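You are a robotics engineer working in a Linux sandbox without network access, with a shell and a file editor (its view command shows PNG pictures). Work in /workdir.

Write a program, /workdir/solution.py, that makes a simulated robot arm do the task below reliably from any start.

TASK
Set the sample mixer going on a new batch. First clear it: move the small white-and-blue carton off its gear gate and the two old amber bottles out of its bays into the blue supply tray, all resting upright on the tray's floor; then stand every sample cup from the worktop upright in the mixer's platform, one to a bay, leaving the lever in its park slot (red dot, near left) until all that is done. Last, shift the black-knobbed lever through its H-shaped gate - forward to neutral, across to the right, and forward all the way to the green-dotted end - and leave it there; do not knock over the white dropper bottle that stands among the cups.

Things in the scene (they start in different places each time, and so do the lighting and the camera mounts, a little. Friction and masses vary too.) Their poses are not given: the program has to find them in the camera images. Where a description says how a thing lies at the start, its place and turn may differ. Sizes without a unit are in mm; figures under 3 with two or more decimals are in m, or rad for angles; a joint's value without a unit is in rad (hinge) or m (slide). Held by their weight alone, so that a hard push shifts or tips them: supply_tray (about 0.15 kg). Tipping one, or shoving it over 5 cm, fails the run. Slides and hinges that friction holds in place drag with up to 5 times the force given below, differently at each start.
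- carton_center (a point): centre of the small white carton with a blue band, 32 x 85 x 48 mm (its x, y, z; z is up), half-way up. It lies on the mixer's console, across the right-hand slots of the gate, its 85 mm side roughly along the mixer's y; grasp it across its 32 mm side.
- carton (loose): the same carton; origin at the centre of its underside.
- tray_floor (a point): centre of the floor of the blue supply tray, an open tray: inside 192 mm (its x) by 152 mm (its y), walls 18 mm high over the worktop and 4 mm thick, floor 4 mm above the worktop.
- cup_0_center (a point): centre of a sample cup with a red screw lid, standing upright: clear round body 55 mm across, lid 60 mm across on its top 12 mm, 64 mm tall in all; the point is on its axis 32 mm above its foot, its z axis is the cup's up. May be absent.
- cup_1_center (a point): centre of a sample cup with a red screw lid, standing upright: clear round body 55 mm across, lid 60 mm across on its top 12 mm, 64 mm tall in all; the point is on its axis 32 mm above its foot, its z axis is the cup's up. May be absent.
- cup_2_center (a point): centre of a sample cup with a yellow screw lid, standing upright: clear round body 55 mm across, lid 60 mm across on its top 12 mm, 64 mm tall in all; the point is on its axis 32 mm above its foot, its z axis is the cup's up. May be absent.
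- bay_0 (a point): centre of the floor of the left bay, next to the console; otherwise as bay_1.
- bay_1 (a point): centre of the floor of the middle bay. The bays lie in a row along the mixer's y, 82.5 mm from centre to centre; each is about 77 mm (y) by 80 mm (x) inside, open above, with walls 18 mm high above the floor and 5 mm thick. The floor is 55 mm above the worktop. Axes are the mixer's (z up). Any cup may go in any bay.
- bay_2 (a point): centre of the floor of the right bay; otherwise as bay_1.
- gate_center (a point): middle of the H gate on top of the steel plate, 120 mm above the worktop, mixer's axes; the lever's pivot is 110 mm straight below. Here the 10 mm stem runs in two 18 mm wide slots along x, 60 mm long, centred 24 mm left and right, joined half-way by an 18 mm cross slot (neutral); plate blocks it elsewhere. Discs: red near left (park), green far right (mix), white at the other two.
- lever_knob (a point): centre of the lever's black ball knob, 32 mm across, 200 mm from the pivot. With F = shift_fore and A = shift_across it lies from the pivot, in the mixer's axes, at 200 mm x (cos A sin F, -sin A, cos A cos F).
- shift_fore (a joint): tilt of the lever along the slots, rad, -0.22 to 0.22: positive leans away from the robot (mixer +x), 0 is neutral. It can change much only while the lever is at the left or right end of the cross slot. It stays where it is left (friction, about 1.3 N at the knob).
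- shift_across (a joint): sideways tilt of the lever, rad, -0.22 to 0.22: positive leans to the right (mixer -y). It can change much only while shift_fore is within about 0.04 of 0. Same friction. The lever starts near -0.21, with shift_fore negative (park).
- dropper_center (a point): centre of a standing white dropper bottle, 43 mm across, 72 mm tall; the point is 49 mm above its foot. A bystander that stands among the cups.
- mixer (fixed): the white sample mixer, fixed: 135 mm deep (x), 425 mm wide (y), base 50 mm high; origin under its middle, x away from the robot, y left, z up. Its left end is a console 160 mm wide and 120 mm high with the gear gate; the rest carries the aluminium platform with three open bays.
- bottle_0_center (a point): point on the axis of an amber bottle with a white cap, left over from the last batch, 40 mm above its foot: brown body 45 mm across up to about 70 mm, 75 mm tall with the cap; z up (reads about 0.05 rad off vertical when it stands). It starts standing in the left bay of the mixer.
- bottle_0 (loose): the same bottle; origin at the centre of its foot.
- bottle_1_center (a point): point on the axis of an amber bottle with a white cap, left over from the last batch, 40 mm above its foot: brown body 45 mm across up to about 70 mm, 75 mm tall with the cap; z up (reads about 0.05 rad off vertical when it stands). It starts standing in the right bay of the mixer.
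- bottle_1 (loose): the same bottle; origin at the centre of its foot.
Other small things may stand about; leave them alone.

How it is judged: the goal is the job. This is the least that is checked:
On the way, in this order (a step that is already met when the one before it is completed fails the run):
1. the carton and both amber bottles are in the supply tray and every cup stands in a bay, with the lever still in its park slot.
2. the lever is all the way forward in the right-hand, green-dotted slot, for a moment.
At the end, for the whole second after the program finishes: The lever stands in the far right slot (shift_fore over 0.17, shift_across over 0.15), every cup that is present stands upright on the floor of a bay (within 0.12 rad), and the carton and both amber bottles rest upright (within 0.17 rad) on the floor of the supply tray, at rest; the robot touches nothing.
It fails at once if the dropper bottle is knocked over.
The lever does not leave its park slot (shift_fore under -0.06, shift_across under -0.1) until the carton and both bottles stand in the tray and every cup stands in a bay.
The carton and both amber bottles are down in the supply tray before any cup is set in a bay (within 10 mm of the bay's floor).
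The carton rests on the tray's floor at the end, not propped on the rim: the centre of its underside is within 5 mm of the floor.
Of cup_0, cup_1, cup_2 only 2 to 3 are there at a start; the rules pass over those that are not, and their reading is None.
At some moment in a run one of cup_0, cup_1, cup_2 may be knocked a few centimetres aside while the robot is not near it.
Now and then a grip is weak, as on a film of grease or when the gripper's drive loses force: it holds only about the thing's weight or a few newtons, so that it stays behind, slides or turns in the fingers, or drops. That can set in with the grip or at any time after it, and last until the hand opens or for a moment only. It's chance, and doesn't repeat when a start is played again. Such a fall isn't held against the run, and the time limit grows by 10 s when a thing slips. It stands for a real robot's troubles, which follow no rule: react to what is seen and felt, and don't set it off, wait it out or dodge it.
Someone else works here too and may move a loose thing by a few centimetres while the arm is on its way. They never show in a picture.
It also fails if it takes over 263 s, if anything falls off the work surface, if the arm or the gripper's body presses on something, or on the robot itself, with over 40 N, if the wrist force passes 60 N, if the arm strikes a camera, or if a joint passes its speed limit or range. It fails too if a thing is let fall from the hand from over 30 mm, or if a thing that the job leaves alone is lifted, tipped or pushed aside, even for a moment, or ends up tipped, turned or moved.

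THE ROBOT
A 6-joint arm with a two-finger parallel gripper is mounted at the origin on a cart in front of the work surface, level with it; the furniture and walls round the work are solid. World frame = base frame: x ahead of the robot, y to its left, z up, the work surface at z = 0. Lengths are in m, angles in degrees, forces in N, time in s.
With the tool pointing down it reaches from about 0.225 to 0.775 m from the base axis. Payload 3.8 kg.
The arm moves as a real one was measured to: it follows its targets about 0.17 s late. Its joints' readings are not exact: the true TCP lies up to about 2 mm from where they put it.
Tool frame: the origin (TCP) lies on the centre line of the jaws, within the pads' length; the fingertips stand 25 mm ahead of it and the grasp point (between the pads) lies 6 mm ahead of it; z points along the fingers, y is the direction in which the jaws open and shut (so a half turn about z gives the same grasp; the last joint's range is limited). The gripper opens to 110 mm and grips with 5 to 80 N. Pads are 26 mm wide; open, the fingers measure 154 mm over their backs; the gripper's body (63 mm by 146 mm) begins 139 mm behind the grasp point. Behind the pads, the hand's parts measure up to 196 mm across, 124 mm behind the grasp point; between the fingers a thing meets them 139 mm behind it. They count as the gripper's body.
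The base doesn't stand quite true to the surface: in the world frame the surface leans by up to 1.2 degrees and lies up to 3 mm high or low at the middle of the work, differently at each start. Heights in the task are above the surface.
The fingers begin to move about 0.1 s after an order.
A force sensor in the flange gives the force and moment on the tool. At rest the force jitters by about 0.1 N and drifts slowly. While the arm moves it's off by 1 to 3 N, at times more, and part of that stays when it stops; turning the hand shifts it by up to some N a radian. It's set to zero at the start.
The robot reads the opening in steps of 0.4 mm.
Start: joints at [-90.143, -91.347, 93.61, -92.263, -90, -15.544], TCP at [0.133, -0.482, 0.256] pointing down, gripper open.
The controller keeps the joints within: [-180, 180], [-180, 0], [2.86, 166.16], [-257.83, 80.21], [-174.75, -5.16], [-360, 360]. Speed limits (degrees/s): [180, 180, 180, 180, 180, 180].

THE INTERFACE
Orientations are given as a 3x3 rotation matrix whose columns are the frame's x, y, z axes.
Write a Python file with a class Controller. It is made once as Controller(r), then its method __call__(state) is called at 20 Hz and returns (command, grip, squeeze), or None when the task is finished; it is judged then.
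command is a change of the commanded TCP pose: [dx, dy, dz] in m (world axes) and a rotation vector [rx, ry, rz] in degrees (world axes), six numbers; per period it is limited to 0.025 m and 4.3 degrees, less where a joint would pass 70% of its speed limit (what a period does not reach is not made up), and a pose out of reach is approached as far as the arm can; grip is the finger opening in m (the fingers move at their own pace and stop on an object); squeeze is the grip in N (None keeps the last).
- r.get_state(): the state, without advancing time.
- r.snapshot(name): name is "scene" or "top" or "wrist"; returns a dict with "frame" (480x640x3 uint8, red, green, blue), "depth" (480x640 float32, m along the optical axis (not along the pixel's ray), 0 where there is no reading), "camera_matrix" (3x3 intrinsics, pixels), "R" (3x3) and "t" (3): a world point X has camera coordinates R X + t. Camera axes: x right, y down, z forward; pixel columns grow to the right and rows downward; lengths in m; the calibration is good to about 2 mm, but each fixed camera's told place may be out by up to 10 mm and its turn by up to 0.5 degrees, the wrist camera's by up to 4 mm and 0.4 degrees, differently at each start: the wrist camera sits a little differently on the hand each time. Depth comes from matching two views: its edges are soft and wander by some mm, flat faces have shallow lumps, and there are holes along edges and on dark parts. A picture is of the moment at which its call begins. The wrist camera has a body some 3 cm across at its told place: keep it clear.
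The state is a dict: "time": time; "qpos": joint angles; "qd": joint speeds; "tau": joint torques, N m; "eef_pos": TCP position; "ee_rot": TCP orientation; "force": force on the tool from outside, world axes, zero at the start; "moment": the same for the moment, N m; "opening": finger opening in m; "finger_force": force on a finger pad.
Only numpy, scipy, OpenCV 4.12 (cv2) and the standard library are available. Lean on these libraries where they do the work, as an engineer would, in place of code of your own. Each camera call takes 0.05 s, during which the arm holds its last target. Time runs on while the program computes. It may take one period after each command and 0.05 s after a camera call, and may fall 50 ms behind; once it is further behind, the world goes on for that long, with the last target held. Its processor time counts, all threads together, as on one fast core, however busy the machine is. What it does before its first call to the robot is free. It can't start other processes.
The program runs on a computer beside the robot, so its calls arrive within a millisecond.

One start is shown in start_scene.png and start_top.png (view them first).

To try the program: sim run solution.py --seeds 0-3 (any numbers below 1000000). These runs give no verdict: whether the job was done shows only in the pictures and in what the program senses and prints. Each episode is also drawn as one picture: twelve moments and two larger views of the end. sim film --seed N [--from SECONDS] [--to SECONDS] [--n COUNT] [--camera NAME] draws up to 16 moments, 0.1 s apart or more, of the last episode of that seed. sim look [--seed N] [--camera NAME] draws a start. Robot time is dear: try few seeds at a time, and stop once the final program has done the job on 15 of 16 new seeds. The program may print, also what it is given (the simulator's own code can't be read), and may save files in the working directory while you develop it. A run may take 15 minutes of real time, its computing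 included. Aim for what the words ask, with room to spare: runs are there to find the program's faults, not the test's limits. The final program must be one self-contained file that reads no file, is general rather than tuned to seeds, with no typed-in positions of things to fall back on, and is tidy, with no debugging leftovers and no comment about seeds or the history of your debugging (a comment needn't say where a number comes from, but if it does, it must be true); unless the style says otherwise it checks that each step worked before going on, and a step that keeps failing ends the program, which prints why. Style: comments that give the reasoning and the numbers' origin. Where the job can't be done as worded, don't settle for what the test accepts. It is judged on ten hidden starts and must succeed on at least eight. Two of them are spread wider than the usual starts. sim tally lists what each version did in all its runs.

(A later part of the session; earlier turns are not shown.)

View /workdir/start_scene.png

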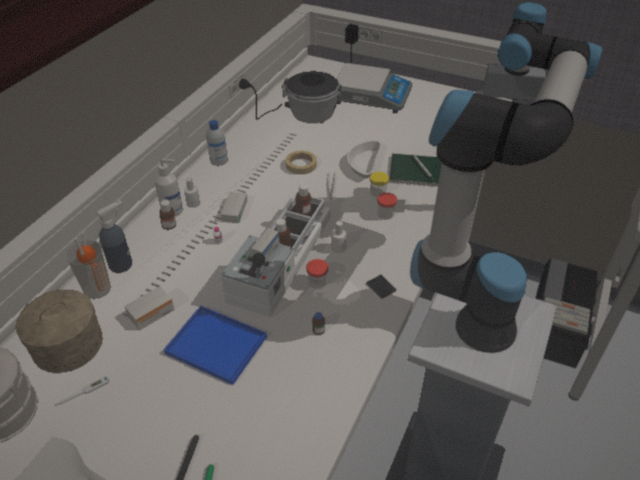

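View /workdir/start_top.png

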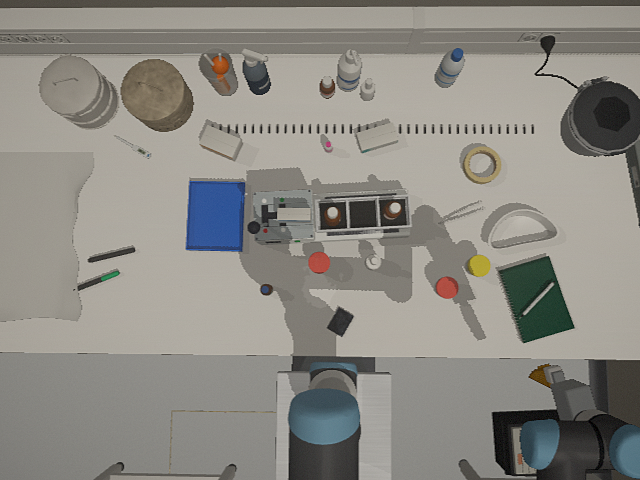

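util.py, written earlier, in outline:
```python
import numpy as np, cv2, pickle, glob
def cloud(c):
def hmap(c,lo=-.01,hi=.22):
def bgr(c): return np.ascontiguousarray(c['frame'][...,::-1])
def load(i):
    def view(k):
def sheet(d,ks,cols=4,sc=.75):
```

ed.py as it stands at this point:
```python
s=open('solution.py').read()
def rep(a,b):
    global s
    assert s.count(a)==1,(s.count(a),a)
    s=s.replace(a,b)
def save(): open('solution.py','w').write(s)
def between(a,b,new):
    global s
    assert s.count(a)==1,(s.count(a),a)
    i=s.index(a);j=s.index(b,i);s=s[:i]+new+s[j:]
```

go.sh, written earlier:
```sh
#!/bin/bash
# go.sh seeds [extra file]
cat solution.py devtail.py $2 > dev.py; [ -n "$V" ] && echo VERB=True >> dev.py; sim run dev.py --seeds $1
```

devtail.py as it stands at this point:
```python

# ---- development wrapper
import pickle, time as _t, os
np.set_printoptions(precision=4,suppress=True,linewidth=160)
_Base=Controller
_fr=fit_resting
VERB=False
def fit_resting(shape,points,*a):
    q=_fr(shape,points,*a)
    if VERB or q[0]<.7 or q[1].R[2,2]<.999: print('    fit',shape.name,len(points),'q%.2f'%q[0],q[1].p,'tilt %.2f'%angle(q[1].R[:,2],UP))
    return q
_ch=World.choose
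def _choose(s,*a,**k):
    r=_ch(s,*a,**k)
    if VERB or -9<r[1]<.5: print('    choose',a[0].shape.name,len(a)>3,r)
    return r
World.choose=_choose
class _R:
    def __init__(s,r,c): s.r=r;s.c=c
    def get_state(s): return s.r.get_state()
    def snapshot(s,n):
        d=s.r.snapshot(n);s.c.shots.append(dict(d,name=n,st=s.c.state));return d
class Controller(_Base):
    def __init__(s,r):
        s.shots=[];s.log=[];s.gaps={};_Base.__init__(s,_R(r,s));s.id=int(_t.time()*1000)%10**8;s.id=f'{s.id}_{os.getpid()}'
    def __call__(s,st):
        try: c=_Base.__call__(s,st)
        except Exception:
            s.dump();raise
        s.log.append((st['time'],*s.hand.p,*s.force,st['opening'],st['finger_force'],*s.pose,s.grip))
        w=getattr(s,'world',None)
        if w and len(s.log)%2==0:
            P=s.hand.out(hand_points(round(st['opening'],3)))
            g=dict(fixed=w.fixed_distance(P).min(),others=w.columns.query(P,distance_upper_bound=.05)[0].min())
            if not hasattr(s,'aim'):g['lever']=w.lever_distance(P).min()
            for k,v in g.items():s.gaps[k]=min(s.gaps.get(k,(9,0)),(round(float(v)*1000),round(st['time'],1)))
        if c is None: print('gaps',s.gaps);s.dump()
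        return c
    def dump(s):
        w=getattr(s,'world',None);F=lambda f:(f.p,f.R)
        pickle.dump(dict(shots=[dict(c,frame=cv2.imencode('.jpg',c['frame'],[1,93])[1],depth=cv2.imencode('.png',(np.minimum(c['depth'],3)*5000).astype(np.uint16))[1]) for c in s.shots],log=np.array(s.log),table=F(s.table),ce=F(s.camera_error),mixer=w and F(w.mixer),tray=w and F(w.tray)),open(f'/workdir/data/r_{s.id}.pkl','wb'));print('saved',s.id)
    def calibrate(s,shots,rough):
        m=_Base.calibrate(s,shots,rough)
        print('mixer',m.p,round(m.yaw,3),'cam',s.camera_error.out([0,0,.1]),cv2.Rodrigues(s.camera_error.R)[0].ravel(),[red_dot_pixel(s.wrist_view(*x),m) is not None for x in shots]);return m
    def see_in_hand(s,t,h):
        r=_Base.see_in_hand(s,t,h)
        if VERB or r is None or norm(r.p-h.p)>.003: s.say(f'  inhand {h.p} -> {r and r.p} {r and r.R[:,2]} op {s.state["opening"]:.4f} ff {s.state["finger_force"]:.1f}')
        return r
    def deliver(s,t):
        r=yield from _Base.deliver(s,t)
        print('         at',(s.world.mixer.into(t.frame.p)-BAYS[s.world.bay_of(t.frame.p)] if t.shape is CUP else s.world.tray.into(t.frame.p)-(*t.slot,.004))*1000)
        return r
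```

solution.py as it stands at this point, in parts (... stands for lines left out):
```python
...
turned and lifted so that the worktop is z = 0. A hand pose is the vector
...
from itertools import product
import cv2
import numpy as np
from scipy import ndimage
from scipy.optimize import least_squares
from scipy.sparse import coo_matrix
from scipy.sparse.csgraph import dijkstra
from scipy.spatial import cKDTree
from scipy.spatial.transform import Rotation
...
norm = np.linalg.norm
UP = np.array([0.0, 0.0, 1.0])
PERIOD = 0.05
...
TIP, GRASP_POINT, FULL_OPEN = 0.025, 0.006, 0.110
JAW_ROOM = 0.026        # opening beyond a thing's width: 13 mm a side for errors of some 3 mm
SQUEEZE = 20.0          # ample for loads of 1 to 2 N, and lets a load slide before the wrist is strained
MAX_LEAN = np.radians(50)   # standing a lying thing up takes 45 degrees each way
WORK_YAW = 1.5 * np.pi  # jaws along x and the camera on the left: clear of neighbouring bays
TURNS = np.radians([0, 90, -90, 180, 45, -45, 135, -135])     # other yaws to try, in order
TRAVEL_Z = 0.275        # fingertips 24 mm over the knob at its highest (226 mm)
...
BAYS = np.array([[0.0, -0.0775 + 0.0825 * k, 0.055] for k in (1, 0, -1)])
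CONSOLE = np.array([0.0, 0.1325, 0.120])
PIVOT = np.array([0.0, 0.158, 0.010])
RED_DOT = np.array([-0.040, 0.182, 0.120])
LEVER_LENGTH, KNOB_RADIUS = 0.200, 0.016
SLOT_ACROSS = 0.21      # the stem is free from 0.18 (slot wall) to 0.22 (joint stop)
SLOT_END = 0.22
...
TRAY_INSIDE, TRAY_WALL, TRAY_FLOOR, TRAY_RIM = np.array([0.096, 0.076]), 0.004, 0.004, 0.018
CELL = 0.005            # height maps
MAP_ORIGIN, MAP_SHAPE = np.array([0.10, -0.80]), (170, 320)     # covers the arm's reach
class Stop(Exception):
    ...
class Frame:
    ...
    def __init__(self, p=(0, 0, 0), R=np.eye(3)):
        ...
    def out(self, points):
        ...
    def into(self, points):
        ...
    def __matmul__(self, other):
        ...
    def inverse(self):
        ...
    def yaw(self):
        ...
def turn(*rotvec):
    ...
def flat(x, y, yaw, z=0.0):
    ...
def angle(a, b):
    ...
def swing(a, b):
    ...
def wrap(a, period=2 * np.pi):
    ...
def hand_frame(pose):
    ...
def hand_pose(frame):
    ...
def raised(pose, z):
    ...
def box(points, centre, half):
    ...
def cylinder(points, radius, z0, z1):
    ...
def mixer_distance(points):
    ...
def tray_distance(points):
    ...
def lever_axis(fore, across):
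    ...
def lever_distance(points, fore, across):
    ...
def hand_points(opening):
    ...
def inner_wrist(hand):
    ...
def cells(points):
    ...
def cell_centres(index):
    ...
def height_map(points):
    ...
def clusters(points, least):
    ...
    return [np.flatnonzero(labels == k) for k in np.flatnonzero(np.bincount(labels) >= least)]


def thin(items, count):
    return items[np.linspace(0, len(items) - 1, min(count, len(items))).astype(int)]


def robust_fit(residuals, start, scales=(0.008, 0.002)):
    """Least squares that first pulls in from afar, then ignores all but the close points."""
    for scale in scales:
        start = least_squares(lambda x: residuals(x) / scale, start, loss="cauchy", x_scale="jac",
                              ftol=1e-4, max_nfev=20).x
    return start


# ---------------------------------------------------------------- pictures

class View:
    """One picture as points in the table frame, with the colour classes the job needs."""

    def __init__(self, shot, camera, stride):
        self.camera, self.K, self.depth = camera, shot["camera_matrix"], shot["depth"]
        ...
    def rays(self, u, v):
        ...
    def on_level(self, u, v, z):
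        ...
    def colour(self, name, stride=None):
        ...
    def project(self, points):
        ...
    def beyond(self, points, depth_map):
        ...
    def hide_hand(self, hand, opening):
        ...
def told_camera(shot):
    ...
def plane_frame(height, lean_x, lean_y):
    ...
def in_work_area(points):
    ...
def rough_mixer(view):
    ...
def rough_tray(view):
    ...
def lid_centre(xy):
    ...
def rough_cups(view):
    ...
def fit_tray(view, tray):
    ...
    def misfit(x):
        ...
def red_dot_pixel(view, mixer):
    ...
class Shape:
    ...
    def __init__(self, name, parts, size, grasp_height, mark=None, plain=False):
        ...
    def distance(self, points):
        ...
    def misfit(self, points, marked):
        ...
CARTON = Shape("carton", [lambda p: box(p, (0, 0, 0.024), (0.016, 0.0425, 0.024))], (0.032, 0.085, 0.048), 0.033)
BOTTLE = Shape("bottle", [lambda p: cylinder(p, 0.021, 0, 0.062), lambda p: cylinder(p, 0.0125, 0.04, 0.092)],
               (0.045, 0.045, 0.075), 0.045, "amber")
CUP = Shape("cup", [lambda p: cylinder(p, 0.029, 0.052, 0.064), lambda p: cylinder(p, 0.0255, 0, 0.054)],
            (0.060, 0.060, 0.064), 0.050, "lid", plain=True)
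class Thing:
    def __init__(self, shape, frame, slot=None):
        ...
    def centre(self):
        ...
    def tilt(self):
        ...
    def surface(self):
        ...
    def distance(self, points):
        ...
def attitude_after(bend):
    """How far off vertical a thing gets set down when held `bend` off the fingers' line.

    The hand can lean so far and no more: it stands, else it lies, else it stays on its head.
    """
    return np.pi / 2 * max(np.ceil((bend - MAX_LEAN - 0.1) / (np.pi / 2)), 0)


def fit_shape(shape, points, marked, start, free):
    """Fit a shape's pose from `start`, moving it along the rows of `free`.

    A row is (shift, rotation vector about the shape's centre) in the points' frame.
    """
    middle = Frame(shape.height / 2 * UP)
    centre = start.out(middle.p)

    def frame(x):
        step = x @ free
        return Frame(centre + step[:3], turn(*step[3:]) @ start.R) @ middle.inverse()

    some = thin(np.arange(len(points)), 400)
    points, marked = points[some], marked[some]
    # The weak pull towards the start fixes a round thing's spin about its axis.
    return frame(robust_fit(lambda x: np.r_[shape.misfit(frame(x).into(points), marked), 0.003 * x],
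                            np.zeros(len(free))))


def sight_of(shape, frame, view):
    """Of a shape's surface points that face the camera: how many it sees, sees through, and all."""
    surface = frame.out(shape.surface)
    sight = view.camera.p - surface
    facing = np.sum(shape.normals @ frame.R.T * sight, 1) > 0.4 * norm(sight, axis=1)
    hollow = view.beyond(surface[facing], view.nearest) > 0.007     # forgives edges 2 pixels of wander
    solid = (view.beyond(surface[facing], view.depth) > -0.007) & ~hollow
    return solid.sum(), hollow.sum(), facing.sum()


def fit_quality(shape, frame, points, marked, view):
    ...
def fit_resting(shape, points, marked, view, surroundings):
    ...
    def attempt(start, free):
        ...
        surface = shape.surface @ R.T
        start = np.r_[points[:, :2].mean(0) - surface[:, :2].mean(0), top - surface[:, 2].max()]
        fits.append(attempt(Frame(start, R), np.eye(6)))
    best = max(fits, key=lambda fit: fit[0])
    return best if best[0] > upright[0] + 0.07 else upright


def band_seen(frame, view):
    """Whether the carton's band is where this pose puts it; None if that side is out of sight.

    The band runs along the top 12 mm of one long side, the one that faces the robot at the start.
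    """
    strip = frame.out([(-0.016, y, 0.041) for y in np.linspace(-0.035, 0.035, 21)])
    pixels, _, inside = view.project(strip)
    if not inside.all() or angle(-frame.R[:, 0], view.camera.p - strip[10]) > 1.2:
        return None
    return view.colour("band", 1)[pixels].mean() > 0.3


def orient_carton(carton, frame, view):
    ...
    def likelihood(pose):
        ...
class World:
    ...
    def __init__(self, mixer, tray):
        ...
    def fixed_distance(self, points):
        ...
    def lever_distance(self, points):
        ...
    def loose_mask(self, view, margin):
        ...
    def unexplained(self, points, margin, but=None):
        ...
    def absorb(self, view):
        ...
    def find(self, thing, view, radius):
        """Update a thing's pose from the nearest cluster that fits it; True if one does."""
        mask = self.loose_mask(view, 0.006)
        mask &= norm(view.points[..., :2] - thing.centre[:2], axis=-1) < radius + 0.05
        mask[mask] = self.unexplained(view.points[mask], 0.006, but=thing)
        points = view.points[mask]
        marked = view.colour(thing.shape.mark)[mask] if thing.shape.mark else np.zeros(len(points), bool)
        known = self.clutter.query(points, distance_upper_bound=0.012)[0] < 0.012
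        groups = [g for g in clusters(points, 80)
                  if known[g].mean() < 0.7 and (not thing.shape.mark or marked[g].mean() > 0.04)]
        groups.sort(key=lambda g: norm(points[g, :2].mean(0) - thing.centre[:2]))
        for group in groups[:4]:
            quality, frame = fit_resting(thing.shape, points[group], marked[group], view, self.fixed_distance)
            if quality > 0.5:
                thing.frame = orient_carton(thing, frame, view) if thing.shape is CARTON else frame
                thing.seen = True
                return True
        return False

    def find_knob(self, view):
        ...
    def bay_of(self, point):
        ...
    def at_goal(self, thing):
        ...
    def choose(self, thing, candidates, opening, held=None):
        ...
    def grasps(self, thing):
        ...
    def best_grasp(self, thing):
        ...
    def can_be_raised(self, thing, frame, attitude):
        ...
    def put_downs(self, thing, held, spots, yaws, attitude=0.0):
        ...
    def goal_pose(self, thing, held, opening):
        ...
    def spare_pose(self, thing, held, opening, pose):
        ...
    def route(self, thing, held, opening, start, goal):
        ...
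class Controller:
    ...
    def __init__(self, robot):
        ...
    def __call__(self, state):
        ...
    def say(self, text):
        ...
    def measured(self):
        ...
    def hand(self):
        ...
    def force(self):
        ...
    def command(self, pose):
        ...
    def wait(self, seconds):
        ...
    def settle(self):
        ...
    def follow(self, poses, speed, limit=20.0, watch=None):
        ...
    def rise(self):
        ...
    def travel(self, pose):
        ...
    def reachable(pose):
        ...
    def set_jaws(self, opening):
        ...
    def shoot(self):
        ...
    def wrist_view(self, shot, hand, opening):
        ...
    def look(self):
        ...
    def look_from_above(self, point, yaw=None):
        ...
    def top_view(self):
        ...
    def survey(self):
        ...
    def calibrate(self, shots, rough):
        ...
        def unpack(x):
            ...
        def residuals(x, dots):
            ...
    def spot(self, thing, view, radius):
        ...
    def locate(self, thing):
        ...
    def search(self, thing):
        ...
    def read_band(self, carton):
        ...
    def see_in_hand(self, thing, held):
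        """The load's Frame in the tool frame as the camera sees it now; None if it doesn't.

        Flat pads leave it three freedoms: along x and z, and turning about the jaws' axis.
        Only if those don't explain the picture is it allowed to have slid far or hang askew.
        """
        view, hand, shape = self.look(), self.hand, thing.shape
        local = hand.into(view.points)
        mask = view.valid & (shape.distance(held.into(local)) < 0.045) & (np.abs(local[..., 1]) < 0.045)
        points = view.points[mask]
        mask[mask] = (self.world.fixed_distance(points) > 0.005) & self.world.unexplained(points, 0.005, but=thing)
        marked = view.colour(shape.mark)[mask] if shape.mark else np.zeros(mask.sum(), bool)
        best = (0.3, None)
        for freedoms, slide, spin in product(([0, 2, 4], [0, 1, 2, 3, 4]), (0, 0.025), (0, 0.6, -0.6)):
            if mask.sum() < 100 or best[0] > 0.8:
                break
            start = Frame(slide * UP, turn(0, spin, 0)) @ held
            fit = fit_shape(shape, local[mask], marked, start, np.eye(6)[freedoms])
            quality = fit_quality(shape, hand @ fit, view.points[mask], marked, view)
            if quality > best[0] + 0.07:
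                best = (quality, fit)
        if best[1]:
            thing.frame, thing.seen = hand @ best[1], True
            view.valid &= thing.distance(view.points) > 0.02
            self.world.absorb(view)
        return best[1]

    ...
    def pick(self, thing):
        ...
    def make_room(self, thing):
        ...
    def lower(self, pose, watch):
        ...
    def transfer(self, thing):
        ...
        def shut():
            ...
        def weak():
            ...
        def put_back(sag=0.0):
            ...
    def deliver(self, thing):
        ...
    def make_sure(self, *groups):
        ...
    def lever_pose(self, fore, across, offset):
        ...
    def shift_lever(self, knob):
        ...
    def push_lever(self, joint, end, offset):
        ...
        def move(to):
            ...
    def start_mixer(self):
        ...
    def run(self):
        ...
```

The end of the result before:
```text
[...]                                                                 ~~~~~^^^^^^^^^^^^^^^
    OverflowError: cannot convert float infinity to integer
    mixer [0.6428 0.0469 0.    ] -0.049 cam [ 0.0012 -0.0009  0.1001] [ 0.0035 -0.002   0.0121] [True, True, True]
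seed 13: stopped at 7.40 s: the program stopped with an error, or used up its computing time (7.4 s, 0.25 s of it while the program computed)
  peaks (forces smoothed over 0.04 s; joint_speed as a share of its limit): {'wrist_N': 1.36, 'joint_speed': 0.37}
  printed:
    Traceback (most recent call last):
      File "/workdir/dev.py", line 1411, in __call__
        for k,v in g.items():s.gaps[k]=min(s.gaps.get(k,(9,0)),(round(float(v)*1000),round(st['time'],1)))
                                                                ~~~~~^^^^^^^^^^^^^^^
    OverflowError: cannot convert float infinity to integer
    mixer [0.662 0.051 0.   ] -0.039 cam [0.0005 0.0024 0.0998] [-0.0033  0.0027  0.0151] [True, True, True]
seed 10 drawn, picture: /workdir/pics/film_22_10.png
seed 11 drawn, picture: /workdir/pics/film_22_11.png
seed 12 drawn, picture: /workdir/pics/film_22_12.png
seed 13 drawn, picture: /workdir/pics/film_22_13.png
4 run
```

```bash
cd /workdir; sed -i 's/s.gaps.get(k,(9,0)),(round(float(v)\*1000)/s.gaps.get(k,(99,0)),(round(min(float(v),.05)*1000)/' devtail.py; ./go.sh 10-13
```

```text
seed 10: ran (122.17 s, 2.98 s of it while the program computed)
  peaks (forces smoothed over 0.04 s; joint_speed as a share of its limit): {'wrist_N': 12.44, 'joint_speed': 0.37}; upsets: ['cup_1 knocked at 15.7 s']
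  printed:
    mixer [ 0.6091 -0.009   0.    ] -0.056 cam [-0.0019 -0.0028  0.1   ] [ 0.0034 -0.0011  0.0167] [True, True, True]
     21.4 s  carton in place
             at [ 2.1254 -2.7775  0.7315]
     37.9 s  bottle in place
             at [ 0.1307 -0.9713  0.7247]
     55.4 s  bottle in place
             at [ 0.0196 -1.6603  0.7523]
     70.0 s  cup in place
             at [-1.3061 -2.0094  0.1108]
     83.6 s  cup in place
             at [ 0.9049 -0.9611  0.1183]
     97.2 s  cup in place
             at [ 1.7655 -1.4946  0.2869]
    103.7 s  lever at fore -0.161, across -0.214
    108.1 s  push 0 0.015 [ 0.0039 -0.2141] [ 1.1312 -1.0563  2.0731]
    111.5 s  push 1 0.225 [0.0059 0.2152] [ 4.3612  1.2762 -1.5168]
    113.7 s  push 0 0.235 [0.22  0.215] [ 0.1381 -1.3399 -0.9951]
    116.3 s  lever at fore 0.222, across 0.219
    120.4 s  done
    gaps {'fixed': (5, 88.7), 'others': (50, 7.0), 'lever': (21, 31.3)}
    saved 23463485_2096
seed 11: ran (124.21 s, 3.16 s of it while the program computed)
  peaks (forces smoothed over 0.04 s; joint_speed as a share of its limit): {'wrist_N': 12.83, 'joint_speed': 0.38}; upsets: ['cup_2 knocked at 22.5 s']
  printed:
    mixer [0.6049 0.0192 0.    ] -0.076 cam [-0.003   0.0022  0.1003] [-0.0054 -0.0023  0.0156] [True, True, True]
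     21.3 s  carton in place
             at [1.5925 0.6099 0.2302]
     38.4 s  bottle in place
             at [ 0.9305 -3.3883  0.0001]
     45.4 s    inhand [-0.    -0.     0.051] -> [-0.0039 -0.      0.0509] [ 0.066   0.     -0.9978] op 0.0412 ff 20.0
     55.6 s  bottle in place
             at [ 1.2587 -2.7152 -0.033 ]
     71.3 s  cup in place
             at [ 1.7473 -1.5594  0.1972]
     86.0 s  cup in place
             at [ 1.9629 -0.8371  0.1284]
     99.6 s  cup in place
             at [ 1.885  -0.08   -0.0306]
    105.9 s  lever at fore -0.202, across -0.221
    110.6 s  push 0 0.015 [ 0.0069 -0.2219] [-1.19    4.2464  0.8865]
    114.0 s  push 1 0.225 [0.0056 0.2106] [ 1.0036  5.8654 -1.6708]
    116.1 s  push 0 0.235 [0.2206 0.2103] [-1.7711  3.2336 -0.3545]
    118.7 s  lever at fore 0.223, across 0.212
    122.4 s  done
    gaps {'fixed': (7, 27.1), 'others': (31, 48.0), 'lever': (18, 62.3)}
    saved 23463350_2099
seed 12: ran (118.54 s, 2.84 s of it while the program computed)
  peaks (forces smoothed over 0.04 s; joint_speed as a share of its limit): {'wrist_N': 9.42, 'joint_speed': 0.37}; upsets: ['cup_0 knocked at 14.6 s']
  printed:
    mixer [0.6427 0.0469 0.    ] -0.05 cam [ 0.0012 -0.0009  0.1001] [ 0.0034 -0.0021  0.0121] [True, True, True]
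     21.4 s  carton in place
             at [5.959  0.2074 0.461 ]
     37.4 s  bottle in place
             at [ 2.1152 -0.4992  0.5707]
     44.8 s  weak grip on the bottle: putting it back
     62.3 s  bottle in place
             at [ 0.4381 -1.684   0.4348]
     78.2 s  cup in place
             at [ 1.4768 -0.8779  0.3161]
     91.2 s  cup in place
             at [2.8125 1.3251 0.3102]
     97.4 s  lever at fore -0.171, across -0.214
    101.9 s  push 0 0.015 [ 0.0115 -0.216 ] [ 0.4475 -0.0691 -0.112 ]
    102.3 s  push 0 0.003 [ 0.0106 -0.2165] [ 2.5002 -0.309  -0.1413]
    102.8 s  push 0 -0.007 [ 0.0043 -0.2148] [ 3.2868  0.1772 -0.1458]
    106.9 s  push 1 0.225 [0.0015 0.202 ] [ 1.7375  5.1978 -0.8606]
    107.3 s  push 1 0.233 [0.0033 0.2107] [ 1.5341  5.2378 -1.4062]
    110.3 s  push 0 0.235 [0.227  0.2111] [-0.9232  0.3807 -2.9619]
    112.9 s  lever at fore 0.226, across 0.209
    116.8 s  done
    gaps {'fixed': (2, 46.0), 'others': (39, 27.2), 'lever': (23, 31.1)}
    saved 23463319_2105
seed 13: ran (68.8 s, 3.1 s of it while the program computed)
  peaks (forces smoothed over 0.04 s; joint_speed as a share of its limit): {'wrist_N': 11.28, 'joint_speed': 0.37}; upsets: ['supply_tray was moved 32 mm at 14.7 s', 'cup_1 knocked at 46.8 s']
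  printed:
    mixer [0.6622 0.051  0.    ] -0.038 cam [0.0005 0.0024 0.0998] [-0.0033  0.0027  0.0142] [True, True, True]
        choose carton True (array([ 0.5175,  0.379 ,  0.0429,  4.7092, -0.0033, -0.    ]), np.float64(-0.04060910307861036))
     20.0 s    inhand [-0.0002  0.      0.0388] -> [0.     0.     0.0322] [ 0.0049 -0.     -1.    ] op 0.0315 ff 12.5
     22.7 s  carton in place
             at [ 2.5559 -2.36    0.224 ]
     37.8 s  bottle in place
             at [ 3.363  -2.8083  0.3968]
     53.9 s  bottle in place
             at [ 0.0564 -1.78    0.1406]
        fit cup 1082 q0.47 [ 0.5034 -0.0386  0.0001] tilt 0.00
        fit cup 1163 q0.43 [ 0.505  -0.0433  0.0002] tilt 0.00
     56.9 s  searching for the cup
        fit cup 1221 q0.44 [ 0.5037 -0.0457  0.0003] tilt 0.00
    Stopped at 67 s: the cup can't be found
    gaps {'fixed': (8, 19.9), 'others': (50, 7.3), 'lever': (18, 15.7)}
    saved 23463476_2100
seed 10 drawn, picture: /workdir/pics/film_26_10.png
seed 11 drawn, picture: /workdir/pics/film_26_11.png
seed 12 drawn, picture: /workdir/pics/film_26_12.png
seed 13 drawn, picture: /workdir/pics/film_26_13.png
4 run
```

```bash
cd /workdir; python3 -c "
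from util import *
d,C,W,view=load('23463476');ks=between(d,55,70);print(ks);im=[]
for k in (ks[0],ks[-1]):
  v=view(k);a=bgr(d['shots'][k]);m=W.loose_mask(v,.006);b=a.copy();b[np.kron(m,np.ones((2,2)))==0]//=3;b[np.kron(m&v.colour('lid'),np.ones((2,2)))>0]=(255,0,255)
  im.append(np.hstack([a,b,hmap(d['shots'][k],0,.12)]));print(np.percentile(v.hsv[::2,::2][m&v.colour('lid')],[5,50,95],axis=0))
cv2.imwrite('m.png',np.vstack(im))
"
```

View /workdir/m.png

```text
[27, 28, 29, 30]
[[  2.  98.  73.]
 [ 21. 163. 137.]
 [ 25. 172. 223.]]
Traceback (most recent call last):
  File "<string>", line 6, in <module>
    im.append(np.hstack([a,b,hmap(d['shots'][k],0,.12)]));print(np.percentile(v.hsv[::2,::2][m&v.colour('lid')],[5,50,95],axis=0))
                                                                ~~~~~~~~~~~~~^^^^^^^^^^^^^^^^^^^^^^^^^^^^^^^^^^^^^^^^^^^^^^^^^^^^
IndexError: index 0 is out of bounds for axis 0 with size 0
```

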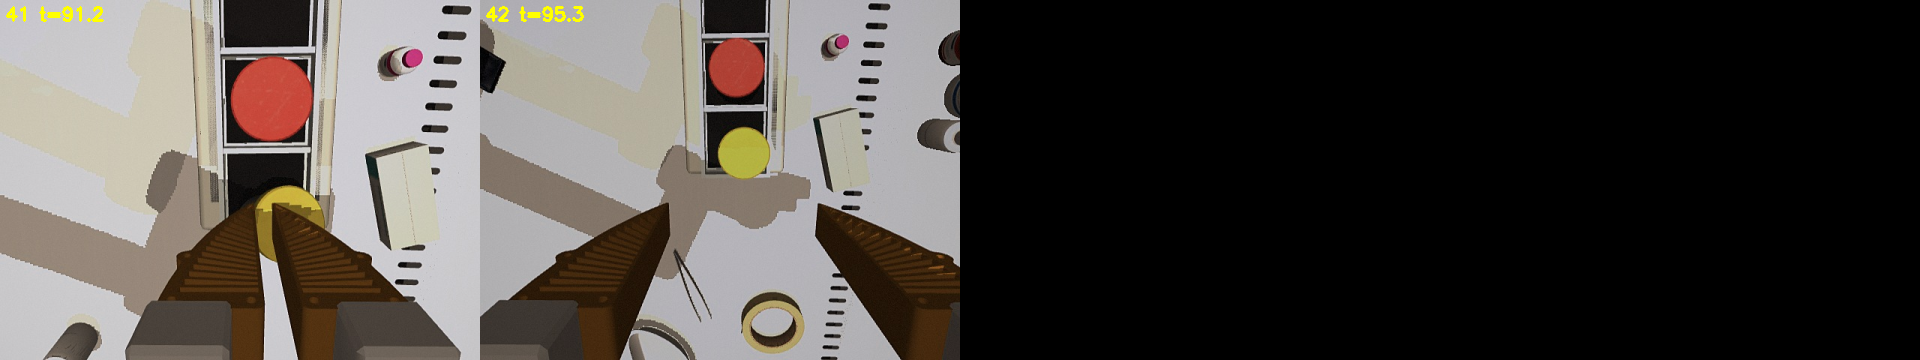

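```bash
cd /workdir; python3 -c "
from util import *
d,C,W,view=load('23463476');im=[]
for k in (27,29):
  v=view(k);a=bgr(d['shots'][k]);m=W.loose_mask(v,.006);b=a.copy();b[np.kron(m,np.ones((2,2)))==0]//=3;b[np.kron(m&v.colour('lid'),np.ones((2,2)))>0]=(255,0,255)
  im.append(np.hstack([a,b,hmap(d['shots'][k],0,.12)]))
cv2.imwrite('m.png',np.vstack(im))
"
```

View /workdir/m.png

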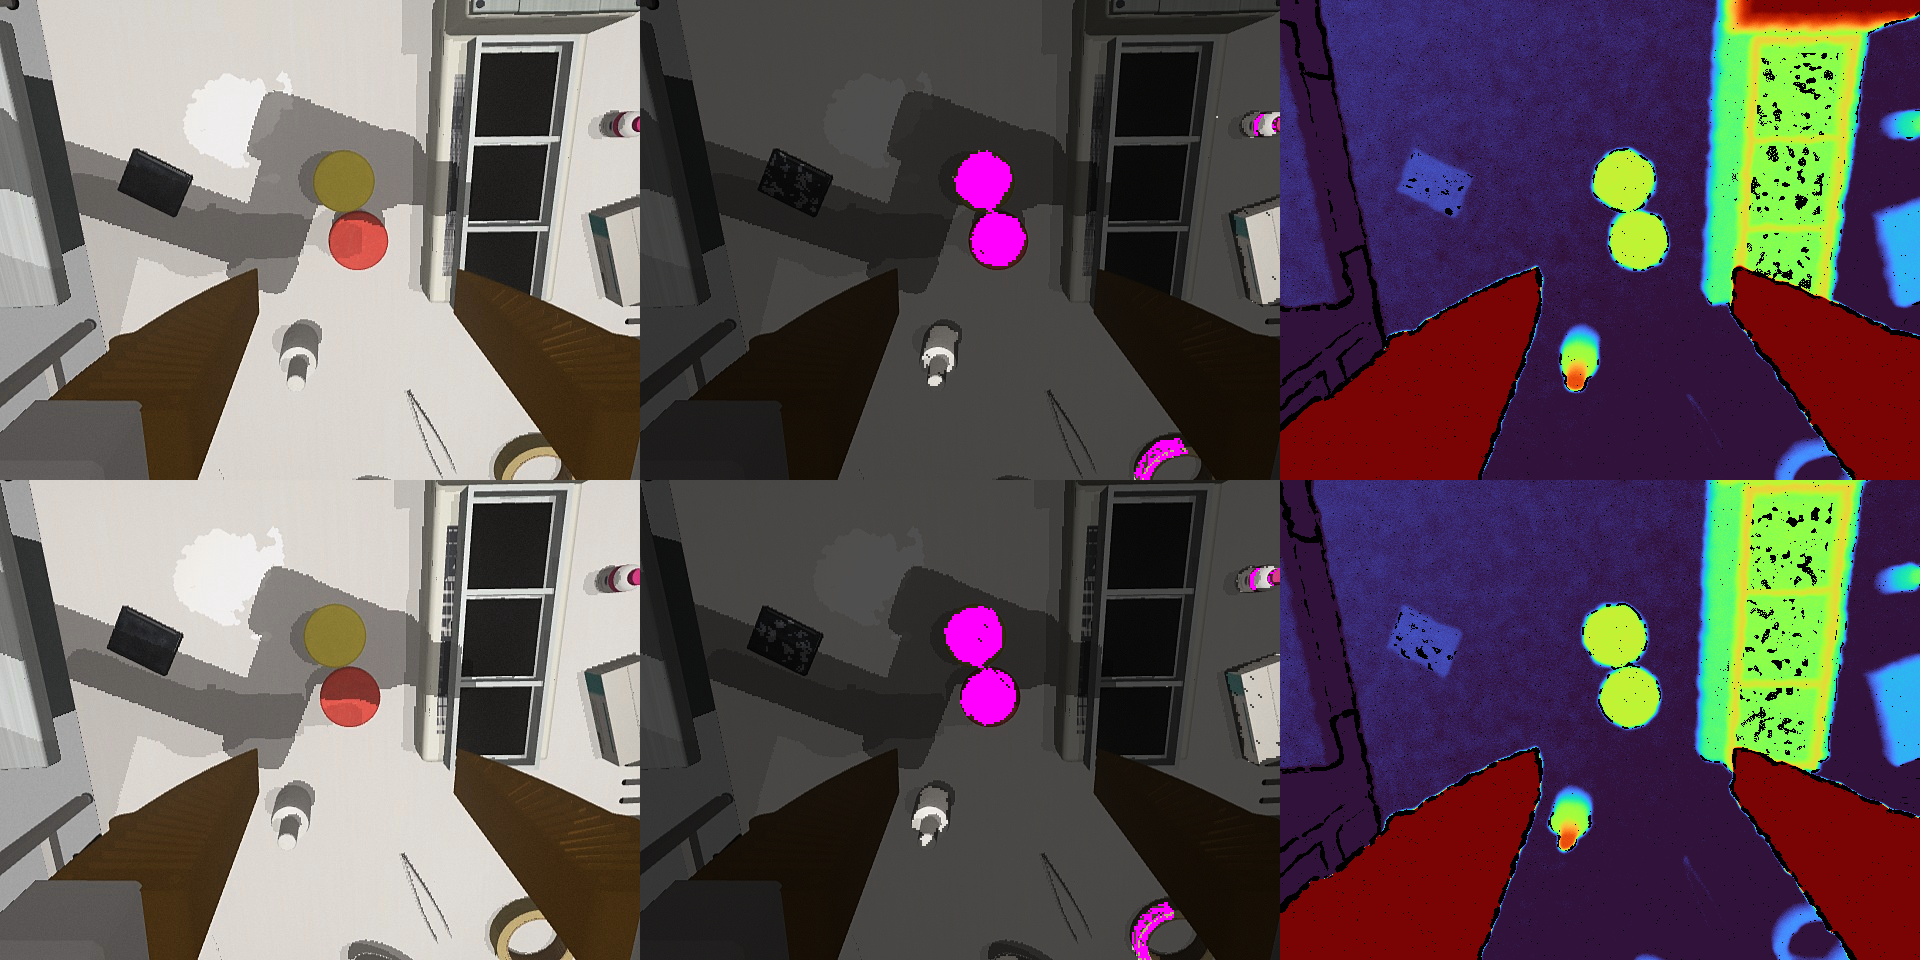

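```bash
cd /workdir; python3 - <<'E'
from ed import *
between('def robust_fit(','# ---------------------------------------------------------------- pictures','''def robust_fit(residuals, start, scales=(0.008, 0.002), loss="cauchy"):
    """Least squares that first pulls in from afar, then heeds little but the close points."""
    for scale in scales:
        start = least_squares(lambda x: residuals(x) / scale, start, loss=loss, x_scale="jac",
                              ftol=1e-4, max_nfev=20).x
    return start


''')
between('def fit_shape(','def sight_of','''def fit_shape(shape, points, marked, start, freedoms, close=False):
    """Fit a shape's pose from `start`.

    `freedoms` picks from 0..5: shifts along x, y, z and turns about them, round the shape's
    centre. A start known to be `close` isn't drawn away by the points of a touching neighbour.
    """
    middle = Frame(shape.height / 2 * UP)
    centre = start.out(middle.p)
    some = thin(np.arange(len(points)), 400)
    points, marked = points[some], marked[some]

    def frame(x):
        step = x @ np.eye(6)[freedoms]
        return Frame(centre + step[:3], turn(*step[3:]) @ start.R) @ middle.inverse()

    def residuals(x):       # the weak pull towards the start fixes a round thing's spin
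        return np.r_[shape.misfit(frame(x).into(points), marked), 0.003 * x]

    x = np.zeros(len(freedoms))
    return frame(robust_fit(residuals, x, (0.002,), "arctan") if close else robust_fit(residuals, x))


''')
between('def fit_resting(','def band_seen','''def fit_resting(thing, points, marked, view, surroundings):
    """(quality, Frame) of a thing in a cluster: upright if that fits well, else in any attitude."""
    shape = thing.shape
    crown = points[marked] if shape is CUP else points
    top = np.percentile(crown[:, 2], 95)
    crown = crown[crown[:, 2] > top - 0.008, :2].astype(np.float32)
    centre, size, degrees = cv2.minAreaRect(crown)
    centre = lid_centre(crown) if shape is CUP else centre
    across = wrap(np.radians(degrees + 90 * (size[0] > size[1])), np.pi)

    def attempt(start, freedoms=(0, 1, 2, 3, 4, 5), close=False):
        frame = fit_shape(shape, points, marked, start, list(freedoms), close)
        sunk = -surroundings(frame.out(shape.surface)).min()     # a real pose isn't inside anything
        return fit_quality(shape, frame, points, marked, view) * np.interp(sunk, (0.004, 0.012), (1, 0.3)), frame

    upright = attempt(flat(*centre, across, top - shape.height), (0, 1, 2, 5), close=shape is CUP)
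    if upright[0] > 0.8:
        return upright
    if shape.round:
        attitudes = [turn(0, 0, yaw) @ turn(0, tilt, 0) for yaw in across + np.arange(4) * np.pi / 2
                     for tilt in (0.6, np.pi / 2)] + [turn(np.pi, 0, 0)]
    else:
        attitudes = [turn(0, 0, across) @ R for R in
                     (turn(0, np.pi / 2, 0), turn(np.pi / 2, 0, 0), turn(0.5, 0, 0), turn(-0.5, 0, 0))]
    fits = [attempt(upright[1]), attempt(thing.frame, close=True)]
    for R in attitudes:
        surface = shape.surface @ R.T
        fits.append(attempt(Frame(np.r_[points[:, :2].mean(0) - surface[:, :2].mean(0), top - surface[:, 2].max()], R)))
    best = max(fits, key=lambda fit: fit[0])
    return best if best[0] > upright[0] + 0.07 else upright


''')
rep("fit_resting(thing.shape, points[group]","fit_resting(thing, points[group]")
between('        for freedoms, slide, spin in product','            quality = fit_quality(shape, hand @ fit','''        tries = [(held, [0, 2, 4], True)] + [
            (Frame(slide * UP, turn(0, spin, 0)) @ held, freedoms, False)
            for freedoms, slide, spin in product(([0, 2, 4], [0, 1, 2, 3, 4]), (0, 0.025), (0, 0.6, -0.6))]
        for start, freedoms, close in tries:
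            if mask.sum() < 100 or best[0] > 0.8:
                break
            fit = fit_shape(shape, local[mask], marked, start, freedoms, close)
''')
save()
s=open('devtail.py').read()
s=s.replace("fit',shape.name","fit',shape.shape.name")
open('devtail.py','w').write(s)
E
python3 -c "
from util import *
import solution as S
d,C,W,view=load('23463476')
fr=S.fit_resting
def fr2(*a):
    q=fr(*a);print('  q %.2f'%q[0],len(a[1]),q[1].p,q[1].R[:,2]);return q
S.fit_resting=fr2
for k in (27,29,30):
  W.things=[S.Thing(S.CUP,S.Frame((.5,-.02,0))),S.Thing(S.CUP,S.Frame((.5,-.12,0)))]
  for t in W.things:W.find(t,view(k),.08)
"; ./go.sh 13-16
```

```text
  q 0.72 1163 [ 0.4973 -0.0223  0.0004] [0. 0. 1.]
  q 1.00 533 [ 0.5127 -0.0819  0.0003] [0. 0. 1.]
  q 0.74 1220 [ 0.5002 -0.022   0.0004] [0. 0. 1.]
  q 1.00 556 [ 0.5132 -0.0817  0.0003] [0. 0. 1.]
seed 13: ran (109.82 s, 3.52 s of it while the program computed)
  peaks (forces smoothed over 0.04 s; joint_speed as a share of its limit): {'wrist_N': 25.61, 'joint_speed': 0.37}; upsets: ['supply_tray was moved 32 mm at 14.7 s', 'cup_1 knocked at 46.8 s']
  printed:
    mixer [0.6647 0.0489 0.    ] -0.039 cam [-0.0021  0.0004  0.0998] [-0.0031  0.0025  0.0145] [True, True, False]
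        choose carton True (array([ 0.5199,  0.3778,  0.0428,  4.7092, -0.0018, -0.    ]), np.float64(-0.0655433246649368))
     22.1 s  carton in place
             at [ 4.2354 -2.4236  0.0702]
     37.3 s  bottle in place
             at [ 3.2997 -1.6029  0.1679]
     53.4 s  bottle in place
             at [ 1.7129 -2.5379  0.1793]
     68.3 s  cup in place
             at [ 3.017  -1.4907  0.4362]
     80.8 s  cup in place
             at [2.7465 3.3312 0.4021]
     87.2 s  lever at fore -0.147, across -0.231
     92.2 s  push 0 0.015 [ 0.0029 -0.2302] [ 0.6845 -0.7462 -0.8349]
     96.5 s  push 1 0.225 [0.0054 0.2049] [ 3.4065  3.4574 -9.1445]
    100.2 s  push 0 0.235 [0.2204 0.2048] [ -3.5142   2.1987 -19.6934]
    104.1 s  lever at fore 0.218, across 0.201
    108.1 s  done
    gaps {'fixed': (8, 27.8), 'others': (20, 60.7), 'lever': (15, 15.6)}
    saved 23621861_2262
seed 14: ran (119.92 s, 2.77 s of it while the program computed)
  peaks (forces smoothed over 0.04 s; joint_speed as a share of its limit): {'wrist_N': 10.58, 'joint_speed': 0.36}; upsets: ['cup_2 knocked at 46.0 s']
  printed:
    mixer [0.6728 0.0114 0.    ] 0.056 cam [-0.0013  0.0003  0.0999] [0.003  0.0001 0.0139] [True, True, True]
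     21.3 s  carton in place
             at [-2.3871 -0.4861  0.34  ]
     35.3 s    inhand [0.003  0.     0.0504] -> [0.0044 0.     0.0438] [-0.1042 -0.0001 -0.9946] op 0.0416 ff 20.0
     38.0 s  bottle in place
             at [ 2.4429 -0.8205  0.5992]
     55.1 s  bottle in place
             at [ 0.3321 -2.0791  0.4247]
     63.8 s  weak grip on the cup: putting it back
     78.7 s  cup in place
             at [ 1.9153 -0.3883  0.4865]
     91.7 s  cup in place
             at [ 0.7602 -0.8504  0.5344]
     98.0 s  lever at fore -0.205, across -0.217
    102.7 s  push 0 0.015 [-0.009  -0.2168] [-4.636   0.8307  2.1669]
    103.2 s  push 0 0.024 [ 0.001  -0.2174] [-4.6519  0.9603  1.8771]
    107.3 s  push 1 0.225 [0.0013 0.198 ] [0.4242 5.9115 0.1226]
    107.8 s  push 1 0.237 [0.0011 0.2139] [ 0.05    5.9339 -0.6635]
    110.8 s  push 0 0.235 [0.2107 0.215 ] [-4.4294  0.8162  0.9423]
    111.3 s  push 0 0.244 [0.2195 0.215 ] [-4.3522  0.909  -0.0828]
    114.1 s  lever at fore 0.222, across 0.213
    118.2 s  done
    gaps {'fixed': (6, 83.9), 'others': (50, 7.2), 'lever': (15, 30.9)}
    saved 23622002_2263
seed 15: ran (107.89 s, 2.89 s of it while the program computed)
  peaks (forces smoothed over 0.04 s; joint_speed as a share of its limit): {'wrist_N': 8.0, 'joint_speed': 0.37}; upsets: ['cup_1 knocked at 32.9 s']
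  printed:
    mixer [ 0.6631 -0.0029  0.    ] -0.074 cam [-0.0003 -0.004   0.1005] [ 0.0028 -0.0072  0.0142] [True, True, True]
     21.0 s  carton in place
             at [ 0.3535 -2.3008  0.1707]
     36.1 s  bottle in place
             at [ 2.471  -3.1788  0.1176]
     52.1 s  bottle in place
             at [ 1.4987 -3.148   0.1076]
     66.6 s  cup in place
             at [ 2.2124 -0.8133  0.2181]
     79.8 s  cup in place
             at [-2.4523 -1.7062  0.1996]
     86.2 s  lever at fore -0.183, across -0.214
     90.7 s  push 0 0.015 [-0.0056 -0.2183] [-6.8295 -3.2745  1.5495]
     94.9 s  push 1 0.225 [-0.0065  0.2007] [-2.3648  1.7772 -1.7995]
     95.3 s  push 1 0.234 [-0.0054  0.2107] [-2.0395  2.2553 -3.6322]
     98.3 s  push 0 0.235 [0.2149 0.209 ] [-7.6122 -2.6082 -3.1389]
    102.3 s  lever at fore 0.214, across 0.208
    106.2 s  done
    gaps {'fixed': (8, 26.6), 'others': (20, 58.5), 'lever': (14, 30.5)}
    saved 23622030_2265
seed 16: ran (123.12 s, 3.17 s of it while the program computed)
  peaks (forces smoothed over 0.04 s; joint_speed as a share of its limit): {'wrist_N': 12.72, 'joint_speed': 0.37}; upsets: ['supply_tray was moved 20 mm at 14.3 s']
  printed:
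    mixer [0.5842 0.0107 0.    ] -0.026 cam [-0.0022 -0.0003  0.1003] [-0.0017 -0.0028  0.0145] [True, True, True]
     21.7 s  carton in place
             at [ 2.3796 -2.3614  0.4083]
     27.7 s    inhand [-0.      0.      0.0511] -> [-0.0035  0.      0.0511] [ 0.0592 -0.0002 -0.9982] op 0.0420 ff 20.0
     36.8 s  bottle in place
             at [ 1.2195 -4.452   0.5977]
     53.4 s  bottle in place
             at [ 1.748  -1.9909  0.1764]
     69.4 s  cup in place
             at [ 1.0134 -0.2159  0.1124]
     83.3 s  cup in place
             at [ 1.6093 -1.0196  0.2598]
     95.7 s  cup in place
             at [ 1.9214 -1.2344  0.1803]
    101.5 s  lever at fore -0.190, across -0.223
    106.1 s  push 0 0.015 [-0.002  -0.2225] [-3.3239  5.8288  0.3519]
    110.3 s  push 1 0.225 [-0.0024  0.1992] [ 1.1743 12.0318 -1.8164]
    110.8 s  push 1 0.236 [-0.0031  0.2129] [ 0.82   12.5485 -3.515 ]
    113.8 s  push 0 0.235 [0.2185 0.2127] [-4.9632  7.8635 -4.177 ]
    117.7 s  lever at fore 0.216, across 0.208
    121.3 s  done
    gaps {'fixed': (7, 43.4), 'others': (40, 66.8), 'lever': (24, 31.0)}
    saved 23621993_2267
seed 13 drawn, picture: /workdir/pics/film_30_13.png
seed 14 drawn, picture: /workdir/pics/film_30_14.png
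seed 15 drawn, picture: /workdir/pics/film_30_15.png
seed 16 drawn, picture: /workdir/pics/film_30_16.png
4 run
```

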